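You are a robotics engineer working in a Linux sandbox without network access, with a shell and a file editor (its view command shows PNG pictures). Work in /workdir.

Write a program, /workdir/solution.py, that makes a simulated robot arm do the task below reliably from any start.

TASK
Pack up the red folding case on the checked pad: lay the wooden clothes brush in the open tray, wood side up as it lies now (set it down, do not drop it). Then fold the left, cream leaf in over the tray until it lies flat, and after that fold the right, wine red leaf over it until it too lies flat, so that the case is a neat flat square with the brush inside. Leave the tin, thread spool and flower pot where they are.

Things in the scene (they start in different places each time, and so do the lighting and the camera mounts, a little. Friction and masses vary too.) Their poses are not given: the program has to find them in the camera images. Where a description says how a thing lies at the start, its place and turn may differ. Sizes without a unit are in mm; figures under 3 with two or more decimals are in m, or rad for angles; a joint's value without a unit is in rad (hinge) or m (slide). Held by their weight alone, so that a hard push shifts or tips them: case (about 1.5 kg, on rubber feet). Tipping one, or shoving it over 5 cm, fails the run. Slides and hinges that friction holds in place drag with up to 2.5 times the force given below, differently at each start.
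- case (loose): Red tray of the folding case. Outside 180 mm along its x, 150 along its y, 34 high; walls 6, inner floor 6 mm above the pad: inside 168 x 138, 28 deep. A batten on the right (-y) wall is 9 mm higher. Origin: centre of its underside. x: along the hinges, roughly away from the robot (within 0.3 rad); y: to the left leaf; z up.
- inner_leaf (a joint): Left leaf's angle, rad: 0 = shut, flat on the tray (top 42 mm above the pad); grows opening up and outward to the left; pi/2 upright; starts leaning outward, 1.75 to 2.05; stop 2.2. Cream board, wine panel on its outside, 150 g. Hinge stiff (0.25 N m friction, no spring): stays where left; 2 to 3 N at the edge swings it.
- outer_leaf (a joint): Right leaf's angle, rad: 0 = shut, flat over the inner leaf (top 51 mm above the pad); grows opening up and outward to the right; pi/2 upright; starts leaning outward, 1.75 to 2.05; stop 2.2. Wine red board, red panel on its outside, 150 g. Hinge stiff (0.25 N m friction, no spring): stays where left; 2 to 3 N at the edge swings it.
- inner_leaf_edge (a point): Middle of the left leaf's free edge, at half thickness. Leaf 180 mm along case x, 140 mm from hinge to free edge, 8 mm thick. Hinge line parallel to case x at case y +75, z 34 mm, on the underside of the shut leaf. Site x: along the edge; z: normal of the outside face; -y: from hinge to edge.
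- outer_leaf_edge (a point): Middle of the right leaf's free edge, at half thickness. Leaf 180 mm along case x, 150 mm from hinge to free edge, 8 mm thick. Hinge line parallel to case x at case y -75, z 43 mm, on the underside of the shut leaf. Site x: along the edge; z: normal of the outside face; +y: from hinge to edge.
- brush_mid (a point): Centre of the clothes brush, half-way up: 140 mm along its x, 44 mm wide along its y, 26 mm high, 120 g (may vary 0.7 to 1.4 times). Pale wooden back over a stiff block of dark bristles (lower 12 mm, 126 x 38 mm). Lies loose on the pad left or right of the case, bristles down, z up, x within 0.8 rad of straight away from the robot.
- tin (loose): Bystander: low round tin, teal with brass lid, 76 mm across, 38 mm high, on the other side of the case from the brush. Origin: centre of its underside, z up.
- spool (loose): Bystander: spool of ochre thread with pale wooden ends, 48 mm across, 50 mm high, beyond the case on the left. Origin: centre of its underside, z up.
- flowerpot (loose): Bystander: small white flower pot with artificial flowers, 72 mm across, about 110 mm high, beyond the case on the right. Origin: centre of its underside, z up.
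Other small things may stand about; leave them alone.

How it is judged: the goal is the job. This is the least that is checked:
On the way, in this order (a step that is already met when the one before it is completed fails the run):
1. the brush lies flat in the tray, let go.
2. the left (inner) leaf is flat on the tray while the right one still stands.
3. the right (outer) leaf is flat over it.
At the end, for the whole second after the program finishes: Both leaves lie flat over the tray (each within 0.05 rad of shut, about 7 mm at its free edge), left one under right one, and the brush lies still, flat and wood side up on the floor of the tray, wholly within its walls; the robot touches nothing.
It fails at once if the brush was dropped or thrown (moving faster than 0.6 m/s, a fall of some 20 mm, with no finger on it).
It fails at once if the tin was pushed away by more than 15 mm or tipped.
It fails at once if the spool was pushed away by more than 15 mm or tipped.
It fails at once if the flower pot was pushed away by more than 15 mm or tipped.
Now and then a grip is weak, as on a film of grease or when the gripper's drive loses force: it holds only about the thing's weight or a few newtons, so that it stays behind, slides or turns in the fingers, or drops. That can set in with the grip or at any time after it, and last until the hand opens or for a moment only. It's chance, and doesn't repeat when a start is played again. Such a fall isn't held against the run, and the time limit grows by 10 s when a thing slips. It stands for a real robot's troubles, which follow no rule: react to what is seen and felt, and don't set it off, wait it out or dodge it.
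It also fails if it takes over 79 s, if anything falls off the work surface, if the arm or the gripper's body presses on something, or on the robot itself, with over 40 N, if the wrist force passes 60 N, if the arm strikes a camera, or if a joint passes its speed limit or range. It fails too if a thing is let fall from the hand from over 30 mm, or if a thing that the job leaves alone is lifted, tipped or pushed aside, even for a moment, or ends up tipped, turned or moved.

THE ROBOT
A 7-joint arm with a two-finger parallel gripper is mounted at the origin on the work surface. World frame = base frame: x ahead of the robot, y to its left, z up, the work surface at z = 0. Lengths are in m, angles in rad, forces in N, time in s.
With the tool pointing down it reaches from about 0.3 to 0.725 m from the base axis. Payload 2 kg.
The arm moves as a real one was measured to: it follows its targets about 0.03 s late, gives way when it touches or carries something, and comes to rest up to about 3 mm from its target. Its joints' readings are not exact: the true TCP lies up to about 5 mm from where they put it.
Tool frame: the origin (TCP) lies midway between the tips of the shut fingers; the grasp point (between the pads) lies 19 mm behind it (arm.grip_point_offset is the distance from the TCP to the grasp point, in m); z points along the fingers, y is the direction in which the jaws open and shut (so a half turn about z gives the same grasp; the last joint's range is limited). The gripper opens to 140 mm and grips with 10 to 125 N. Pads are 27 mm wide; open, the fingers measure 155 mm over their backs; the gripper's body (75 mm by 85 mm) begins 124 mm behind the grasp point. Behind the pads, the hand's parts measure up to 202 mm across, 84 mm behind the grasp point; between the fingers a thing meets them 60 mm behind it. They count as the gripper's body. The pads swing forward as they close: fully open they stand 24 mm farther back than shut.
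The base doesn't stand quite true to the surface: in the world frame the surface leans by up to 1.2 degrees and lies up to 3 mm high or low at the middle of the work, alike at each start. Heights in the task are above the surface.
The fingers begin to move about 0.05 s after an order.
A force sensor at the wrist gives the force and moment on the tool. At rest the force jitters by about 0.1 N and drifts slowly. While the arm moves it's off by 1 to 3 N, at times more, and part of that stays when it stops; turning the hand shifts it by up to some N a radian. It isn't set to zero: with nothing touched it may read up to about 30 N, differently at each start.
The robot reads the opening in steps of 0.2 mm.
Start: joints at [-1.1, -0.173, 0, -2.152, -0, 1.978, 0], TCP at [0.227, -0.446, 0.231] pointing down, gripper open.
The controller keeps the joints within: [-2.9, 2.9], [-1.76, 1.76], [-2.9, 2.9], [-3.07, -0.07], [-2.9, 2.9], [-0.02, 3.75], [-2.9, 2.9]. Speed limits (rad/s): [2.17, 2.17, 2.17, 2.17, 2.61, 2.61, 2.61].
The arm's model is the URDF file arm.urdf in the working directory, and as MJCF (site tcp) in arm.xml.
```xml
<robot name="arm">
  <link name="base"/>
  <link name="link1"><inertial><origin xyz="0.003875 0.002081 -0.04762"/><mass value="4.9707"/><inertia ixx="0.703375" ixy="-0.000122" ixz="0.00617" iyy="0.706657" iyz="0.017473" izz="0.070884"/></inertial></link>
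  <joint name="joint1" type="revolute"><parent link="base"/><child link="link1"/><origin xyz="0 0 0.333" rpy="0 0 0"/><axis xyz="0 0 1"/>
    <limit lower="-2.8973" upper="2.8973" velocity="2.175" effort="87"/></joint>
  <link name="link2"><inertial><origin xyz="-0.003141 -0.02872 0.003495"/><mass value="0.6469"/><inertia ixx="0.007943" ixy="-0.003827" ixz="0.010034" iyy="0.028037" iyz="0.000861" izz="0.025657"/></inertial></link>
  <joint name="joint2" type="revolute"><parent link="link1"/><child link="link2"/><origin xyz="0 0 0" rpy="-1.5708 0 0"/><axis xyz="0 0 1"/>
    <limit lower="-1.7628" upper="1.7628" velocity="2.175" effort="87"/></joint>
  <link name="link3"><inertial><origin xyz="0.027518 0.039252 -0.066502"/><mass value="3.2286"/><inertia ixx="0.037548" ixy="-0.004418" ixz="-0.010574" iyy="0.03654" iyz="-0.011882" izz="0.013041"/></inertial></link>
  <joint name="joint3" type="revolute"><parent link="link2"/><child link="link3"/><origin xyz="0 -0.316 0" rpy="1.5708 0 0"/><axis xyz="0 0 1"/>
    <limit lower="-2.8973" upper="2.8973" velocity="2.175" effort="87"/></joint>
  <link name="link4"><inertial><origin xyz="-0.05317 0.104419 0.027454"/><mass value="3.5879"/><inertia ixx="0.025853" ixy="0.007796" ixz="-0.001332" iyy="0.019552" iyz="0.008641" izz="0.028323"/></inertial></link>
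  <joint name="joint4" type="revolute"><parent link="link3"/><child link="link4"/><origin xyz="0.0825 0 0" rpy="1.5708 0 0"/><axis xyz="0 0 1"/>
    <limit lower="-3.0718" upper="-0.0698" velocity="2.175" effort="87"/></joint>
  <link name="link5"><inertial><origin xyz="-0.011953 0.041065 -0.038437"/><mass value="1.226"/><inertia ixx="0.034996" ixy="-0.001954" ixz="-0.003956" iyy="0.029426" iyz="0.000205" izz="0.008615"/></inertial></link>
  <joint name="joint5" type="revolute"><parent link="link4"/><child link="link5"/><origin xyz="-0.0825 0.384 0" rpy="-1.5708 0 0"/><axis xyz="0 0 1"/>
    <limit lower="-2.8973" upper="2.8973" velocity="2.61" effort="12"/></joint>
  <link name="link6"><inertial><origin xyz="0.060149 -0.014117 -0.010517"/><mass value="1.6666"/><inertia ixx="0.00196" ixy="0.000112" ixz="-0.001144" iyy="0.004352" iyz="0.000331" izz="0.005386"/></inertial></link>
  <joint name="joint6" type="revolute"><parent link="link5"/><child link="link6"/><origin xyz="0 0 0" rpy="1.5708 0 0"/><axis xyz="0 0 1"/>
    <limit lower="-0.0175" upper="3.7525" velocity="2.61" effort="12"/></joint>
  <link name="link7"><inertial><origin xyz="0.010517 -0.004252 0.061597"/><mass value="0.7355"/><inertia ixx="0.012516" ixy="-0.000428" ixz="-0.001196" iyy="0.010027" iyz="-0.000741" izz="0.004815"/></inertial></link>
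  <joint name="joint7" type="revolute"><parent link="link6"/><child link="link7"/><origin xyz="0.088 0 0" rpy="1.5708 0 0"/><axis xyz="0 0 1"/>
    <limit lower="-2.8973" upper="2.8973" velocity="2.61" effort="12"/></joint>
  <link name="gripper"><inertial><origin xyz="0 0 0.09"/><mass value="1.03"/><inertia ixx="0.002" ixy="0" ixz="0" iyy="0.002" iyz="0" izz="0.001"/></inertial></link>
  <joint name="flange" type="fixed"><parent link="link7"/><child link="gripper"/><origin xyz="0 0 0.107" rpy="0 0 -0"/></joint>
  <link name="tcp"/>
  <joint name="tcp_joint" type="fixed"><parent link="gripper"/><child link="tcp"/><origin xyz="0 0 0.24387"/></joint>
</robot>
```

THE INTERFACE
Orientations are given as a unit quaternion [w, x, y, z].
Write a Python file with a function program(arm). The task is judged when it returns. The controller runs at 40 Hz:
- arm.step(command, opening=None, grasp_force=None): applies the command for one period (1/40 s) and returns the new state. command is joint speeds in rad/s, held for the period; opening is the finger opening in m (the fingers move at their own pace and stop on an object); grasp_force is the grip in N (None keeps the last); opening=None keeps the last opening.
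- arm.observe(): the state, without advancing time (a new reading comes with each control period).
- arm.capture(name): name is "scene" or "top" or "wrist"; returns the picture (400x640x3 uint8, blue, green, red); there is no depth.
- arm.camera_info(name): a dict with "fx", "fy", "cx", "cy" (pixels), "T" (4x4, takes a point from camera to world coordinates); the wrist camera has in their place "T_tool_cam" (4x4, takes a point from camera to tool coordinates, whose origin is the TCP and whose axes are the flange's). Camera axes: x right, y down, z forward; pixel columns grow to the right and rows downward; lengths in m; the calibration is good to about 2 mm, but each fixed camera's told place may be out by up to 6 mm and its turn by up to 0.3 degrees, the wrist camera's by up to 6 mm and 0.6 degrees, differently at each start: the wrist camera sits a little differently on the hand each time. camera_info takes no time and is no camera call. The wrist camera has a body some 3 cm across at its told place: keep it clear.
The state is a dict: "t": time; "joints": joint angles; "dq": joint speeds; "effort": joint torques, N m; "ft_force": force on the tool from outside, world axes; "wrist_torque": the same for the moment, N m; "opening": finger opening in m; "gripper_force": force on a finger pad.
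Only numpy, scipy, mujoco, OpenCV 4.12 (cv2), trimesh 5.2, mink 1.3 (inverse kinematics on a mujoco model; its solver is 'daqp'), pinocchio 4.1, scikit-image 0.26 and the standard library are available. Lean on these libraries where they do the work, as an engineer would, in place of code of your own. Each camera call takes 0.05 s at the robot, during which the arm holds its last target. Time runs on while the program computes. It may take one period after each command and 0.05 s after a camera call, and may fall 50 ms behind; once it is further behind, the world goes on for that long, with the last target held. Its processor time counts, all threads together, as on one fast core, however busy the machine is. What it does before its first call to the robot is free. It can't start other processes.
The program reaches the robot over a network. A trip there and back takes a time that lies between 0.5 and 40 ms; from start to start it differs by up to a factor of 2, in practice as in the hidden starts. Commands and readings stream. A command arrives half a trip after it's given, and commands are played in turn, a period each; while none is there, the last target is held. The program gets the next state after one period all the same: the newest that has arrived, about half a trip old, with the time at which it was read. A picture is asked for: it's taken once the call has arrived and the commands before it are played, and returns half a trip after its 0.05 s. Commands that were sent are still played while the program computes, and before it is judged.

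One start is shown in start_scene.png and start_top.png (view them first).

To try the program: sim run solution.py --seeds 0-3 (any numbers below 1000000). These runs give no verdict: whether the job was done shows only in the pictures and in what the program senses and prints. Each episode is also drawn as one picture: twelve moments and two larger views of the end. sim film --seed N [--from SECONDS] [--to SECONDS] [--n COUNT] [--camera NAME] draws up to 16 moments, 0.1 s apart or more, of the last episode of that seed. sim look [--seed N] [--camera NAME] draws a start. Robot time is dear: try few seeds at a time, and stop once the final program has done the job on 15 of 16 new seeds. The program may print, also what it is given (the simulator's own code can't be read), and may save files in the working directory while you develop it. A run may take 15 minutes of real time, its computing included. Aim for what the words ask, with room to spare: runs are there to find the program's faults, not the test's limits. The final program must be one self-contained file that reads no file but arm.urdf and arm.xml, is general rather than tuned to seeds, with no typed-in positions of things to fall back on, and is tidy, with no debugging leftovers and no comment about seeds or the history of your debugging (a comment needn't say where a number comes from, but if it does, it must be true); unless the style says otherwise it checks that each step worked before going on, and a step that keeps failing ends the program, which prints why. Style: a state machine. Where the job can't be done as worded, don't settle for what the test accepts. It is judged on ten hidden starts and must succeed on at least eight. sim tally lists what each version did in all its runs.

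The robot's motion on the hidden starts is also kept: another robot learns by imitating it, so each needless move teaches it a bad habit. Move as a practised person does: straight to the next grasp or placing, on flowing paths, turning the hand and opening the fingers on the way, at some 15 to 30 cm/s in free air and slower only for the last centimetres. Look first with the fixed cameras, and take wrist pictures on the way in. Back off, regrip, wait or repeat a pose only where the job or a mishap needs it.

View /workdir/start_scene.png

View /workdir/start_top.png

```bash
cd /workdir; ls -la; cat arm.xml; sim --help; nproc
```

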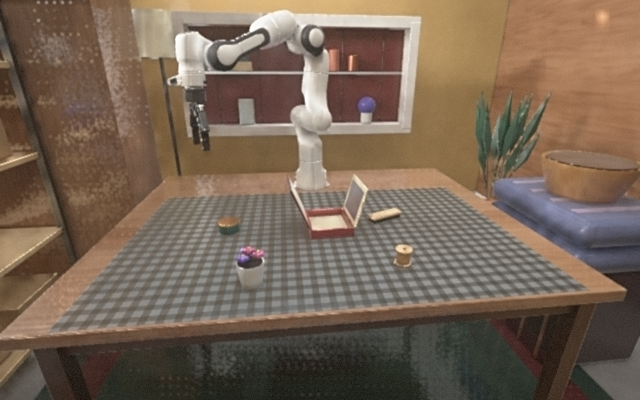

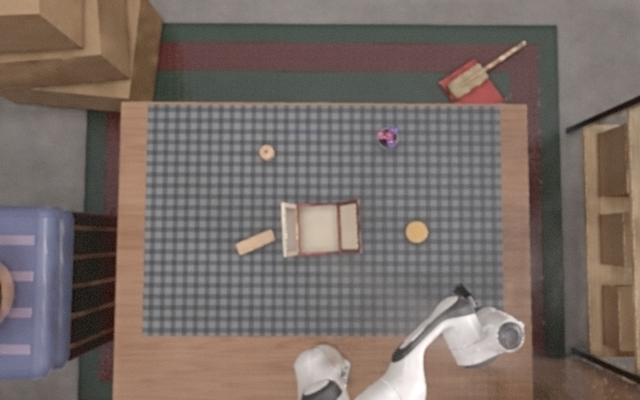

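```text
total 724
drwxr-xr-x  3 agent agent   4096 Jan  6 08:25 .
drwxr-xr-x 23 root  root    4096 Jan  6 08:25 ..
-rw-r--r--  1 agent agent   3564 Jan  1  1970 arm.urdf
-rw-r--r--  1 agent agent   2531 Jan  1  1970 arm.xml
drwxr-xr-x  2 agent agent   4096 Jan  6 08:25 pics
-rw-r--r--  1 agent agent 376787 Jan  1  1970 start_scene.png
-rw-r--r--  1 agent agent 343464 Jan  1  1970 start_top.png
<mujoco model="arm">
  <compiler angle="radian" eulerseq="XYZ"/>
  <worldbody>
    <body name="link1" pos="0 0 0.333" euler="0 0 0">
      <joint name="joint1" axis="0 0 1" range="-2.8973 2.8973" armature="0.152"/>
      <inertial pos="0.003875 0.002081 -0.04762" mass="4.9707" fullinertia="0.703375 0.706657 0.070884 -0.000122 0.00617 0.017473"/>
      <body name="link2" pos="0 0 0" euler="-1.5708 0 0">
        <joint name="joint2" axis="0 0 1" range="-1.7628 1.7628" armature="0.056"/>
        <inertial pos="-0.003141 -0.02872 0.003495" mass="0.6469" fullinertia="0.007943 0.028037 0.025657 -0.003827 0.010034 0.000861"/>
        <body name="link3" pos="0 -0.316 0" euler="1.5708 0 0">
          <joint name="joint3" axis="0 0 1" range="-2.8973 2.8973" armature="0.11"/>
          <inertial pos="0.027518 0.039252 -0.066502" mass="3.2286" fullinertia="0.037548 0.03654 0.013041 -0.004418 -0.010574 -0.011882"/>
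          <body name="link4" pos="0.0825 0 0" euler="1.5708 0 0">
            <joint name="joint4" axis="0 0 1" range="-3.0718 -0.0698" armature="0.195"/>
            <inertial pos="-0.05317 0.104419 0.027454" mass="3.5879" fullinertia="0.025853 0.019552 0.028323 0.007796 -0.001332 0.008641"/>
            <body name="link5" pos="-0.0825 0.384 0" euler="-1.5708 0 0">
              <joint name="joint5" axis="0 0 1" range="-2.8973 2.8973" armature="0.11"/>
              <inertial pos="-0.011953 0.041065 -0.038437" mass="1.226" fullinertia="0.034996 0.029426 0.008615 -0.001954 -0.003956 0.000205"/>
              <body name="link6" pos="0 0 0" euler="1.5708 0 0">
                <joint name="joint6" axis="0 0 1" range="-0.0175 3.7525" armature="0.115"/>
                <inertial pos="0.060149 -0.014117 -0.010517" mass="1.6666" fullinertia="0.00196 0.004352 0.005386 0.000112 -0.001144 0.000331"/>
                <body name="link7" pos="0.088 0 0" euler="1.5708 0 0">
                  <joint name="joint7" axis="0 0 1" range="-2.8973 2.8973" armature="0.0372"/>
                  <inertial pos="0.010517 -0.004252 0.061597" mass="0.7355" fullinertia="0.012516 0.010027 0.004815 -0.000428 -0.001196 -0.000741"/>
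                  <body name="gripper" pos="0 0 0.107" euler="0 0 -0">
                    <inertial pos="0 0 0.090" mass="1.03" diaginertia="0.002 0.002 0.001"/>
                    <site name="tcp" pos="0 0 0.24387"/>
                  </body>
                </body>
              </body>
            </body>
          </body>
        </body>
      </body>
    </body>
  </worldbody>
</mujoco>usage: sim [-h] {run,look,film,tally} ...

positional arguments:
  {run,look,film,tally}

options:
  -h, --help            show this help message and exit
4
```

```bash
cd /workdir; sim run --help; sim look --help; sim film --help; sim tally --help; ls pics; python -V; python -c "import matplotlib; print(matplotlib.__version__)"
```

```text
usage: sim run [-h] [--seeds SEEDS] [--film] program

positional arguments:
  program

options:
  -h, --help     show this help message and exit
  --seeds SEEDS
  --film
usage: sim look [-h] [--seed SEED] [--camera CAMERA]

options:
  -h, --help       show this help message and exit
  --seed SEED
  --camera CAMERA
usage: sim film [-h] [--seed SEED] [--from START] [--to STOP] [--n N]
                [--camera CAMERA]

options:
  -h, --help       show this help message and exit
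  --seed SEED
  --from START
  --to STOP
  --n N
  --camera CAMERA
usage: sim tally [-h] [program]

positional arguments:
  program

options:
  -h, --help  show this help message and exit
Python 3.13.15
Traceback (most recent call last):
  File "<string>", line 1, in <module>
    import matplotlib; print(matplotlib.__version__)
    ^^^^^^^^^^^^^^^^^
ModuleNotFoundError: No module named 'matplotlib'
```

```bash
cd /workdir; mkdir -p data; cat > probe.py <<'E'
import numpy as np, pickle, time, os, hashlib
def program(arm):
    d={'state':arm.observe()}
    for n in ('top','scene','wrist'):
        d[n]=arm.capture(n); d[n+'_info']=arm.camera_info(n)
    d['top2']=arm.capture('top')
    h=hashlib.md5(d['top'].tobytes()).hexdigest()[:6]
    pickle.dump(d,open(f'data/p_{h}.pkl','wb'))
    np.set_printoptions(precision=4,suppress=True)
    print(h)
    print(d['state']); print([a for a in dir(arm) if a[0]!='_'], arm.grip_point_offset)
    for n in ('top','scene','wrist'): print(n,d[n+'_info'])
E
time sim run probe.py --seeds 0-1; ls pics data
```

```text
seed 0: ran (1.58 s)
  peaks (forces smoothed over 0.04 s; joint_speed as a share of its limit): {'wrist_N': 0.04, 'joint_speed': 0.0}
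  printed:
    196384
    {'t': 0.0, 'joints': array([-1.1   , -0.1736,  0.    , -2.1538, -0.0001,  1.9789,  0.    ]), 'dq': array([-0.0008, -0.0002, -0.0012, -0.0005,  0.0002,  0.0016, -0.0001]), 'effort': array([  0.1844, -25.9626,   0.1067,  24.7574,   0.6629,   2.791 ,
             0.1097]), 'ft_force': array([ 2.2494,  4.2092, -7.0432]), 'wrist_torque': array([ 0.1286, -0.01  ,  0.033 ]), 'gripper_force': 0.0, 'opening': 0.139965}
    ['IKError', 'camera_info', 'capture', 'grip_point_offset', 'observe', 'step'] 0.0188
    top {'fx': 540.4154321346283, 'fy': 540.4154321346283, 'cx': 326.22117674176985, 'cy': 202.64612588413667, 'T': array([[-0.0073, -0.9981,  0.0619,  0.4725],
           [-1.    ,  0.0072, -0.0026,  0.007 ],
           [ 0.0021, -0.062 , -0.9981,  1.9701],
           [ 0.    ,  0.    ,  0.    ,  1.    ]])}
    scene {'fx': 334.6191211483126, 'fy': 334.6191211483126, 'cx': 324.499548804829, 'cy': 203.46655169533153, 'T': array([[ 0.1181,  0.3702, -0.9214,  1.5698],
           [ 0.993 , -0.0403,  0.1111, -0.1036],
           [ 0.004 , -0.9281, -0.3723,  0.53  ],
           [ 0.    ,  0.    ,  0.    ,  1.    ]])}
    wrist {'fx': 399.8242433450421, 'fy': 399.8242433450421, 'cx': 326.24670530042783, 'cy': 206.6949092453213, 'T_tool_cam': array([[ 0.0004,  0.9732,  0.2301, -0.0778],
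           [-1.    ,  0.0006, -0.0009,  0.0181],
           [-0.001 , -0.2301,  0.9732, -0.2239],
           [ 0.    ,  0.    ,  0.    ,  1.    ]])}
seed 1: ran (1.58 s)
  peaks (forces smoothed over 0.04 s; joint_speed as a share of its limit): {'wrist_N': 0.04, 'joint_speed': 0.0}
  printed:
    a72854
    {'t': 0.0, 'joints': array([-1.1   , -0.1736,  0.    , -2.1538, -0.0001,  1.9789, -0.    ]), 'dq': array([-0.0007,  0.0002,  0.0004,  0.0002,  0.0003,  0.0009,  0.0002]), 'effort': array([  0.1869, -25.9439,   0.1157,  24.7796,   0.6795,   2.7982,
             0.1095]), 'ft_force': array([ 0.5953, -4.0941, -1.8184]), 'wrist_torque': array([ 0.013, -0.007,  0.001]), 'gripper_force': 0.0, 'opening': 0.139965}
    ['IKError', 'camera_info', 'capture', 'grip_point_offset', 'observe', 'step'] 0.0188
    top {'fx': 540.4154321346283, 'fy': 540.4154321346283, 'cx': 326.22117674176985, 'cy': 202.64612588413667, 'T': array([[-0.0205, -0.9976,  0.0667,  0.4543],
           [-0.9998,  0.0205, -0.0001,  0.0173],
           [-0.0012, -0.0667, -0.9978,  1.992 ],
           [ 0.    ,  0.    ,  0.    ,  1.    ]])}
    scene {'fx': 334.6191211483126, 'fy': 334.6191211483126, 'cx': 324.499548804829, 'cy': 203.46655169533153, 'T': array([[ 0.1457,  0.3424, -0.9282,  1.5727],
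           [ 0.9893, -0.0458,  0.1384, -0.1273],
           [ 0.0049, -0.9384, -0.3455,  0.4932],
           [ 0.    ,  0.    ,  0.    ,  1.    ]])}
    wrist {'fx': 399.8242433450421, 'fy': 399.8242433450421, 'cx': 326.24670530042783, 'cy': 206.6949092453213, 'T_tool_cam': array([[ 0.0004,  0.9732,  0.2301, -0.0778],
           [-1.    ,  0.0006, -0.0009,  0.0181],
           [-0.001 , -0.2301,  0.9732, -0.2239],
           [ 0.    ,  0.    ,  0.    ,  1.    ]])}
2 run
data:
p_196384.pkl
p_a72854.pkl

pics:

real	0m3.399s
user	0m0.026s
sys	0m0.009s
```

```bash
cd /workdir; sim run probe.py --seeds 2-11 | grep -A2 ^seed | grep -v peaks; sim look --seed 2; sim look --seed 2 --camera wrist; ls -tr data pics; cat > mont.py <<'E'
import pickle,glob,os,cv2,numpy as np
fs=sorted(glob.glob('data/p_*.pkl'),key=os.path.getmtime)
T=[];S=[]
for f in fs:
    d=pickle.load(open(f,'rb'))
    T.append(cv2.resize(d['top'][110:310,180:460],None,fx=2,fy=2,interpolation=cv2.INTER_CUBIC))
    S.append(cv2.resize(d['scene'][140:300,190:470],None,fx=2,fy=2,interpolation=cv2.INTER_CUBIC))
g=lambda L:np.vstack([np.hstack(L[i:i+3]) for i in range(0,12,3)])
cv2.imwrite('mt.png',g(T));cv2.imwrite('ms.png',g(S))
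cv2.imwrite('w.png',d['wrist'])
E
python mont.py
```

View /workdir/mt.png

View /workdir/ms.png

View /workdir/w.png

```text
seed 2: ran (1.57 s)
  printed:
--
seed 3: ran (1.57 s)
  printed:
--
seed 4: ran (1.57 s)
  printed:
--
seed 5: ran (1.56 s)
  printed:
--
seed 6: ran (1.54 s)
  printed:
--
seed 7: ran (1.54 s)
  printed:
--
seed 8: ran (1.57 s)
  printed:
--
seed 9: ran (1.57 s)
  printed:
--
seed 10: ran (1.58 s)
  printed:
--
seed 11: ran (1.58 s)
  printed:
picture: /workdir/pics/look_1.png
picture: /workdir/pics/look_2.png
data:
p_a72854.pkl
p_196384.pkl
p_ce3080.pkl
p_3a421a.pkl
p_f20e92.pkl
p_975b73.pkl
p_9040e9.pkl
p_35a9c0.pkl
p_2b17df.pkl
p_403c83.pkl
p_588a23.pkl
p_c09922.pkl

pics:
look_1.png
look_2.png
```

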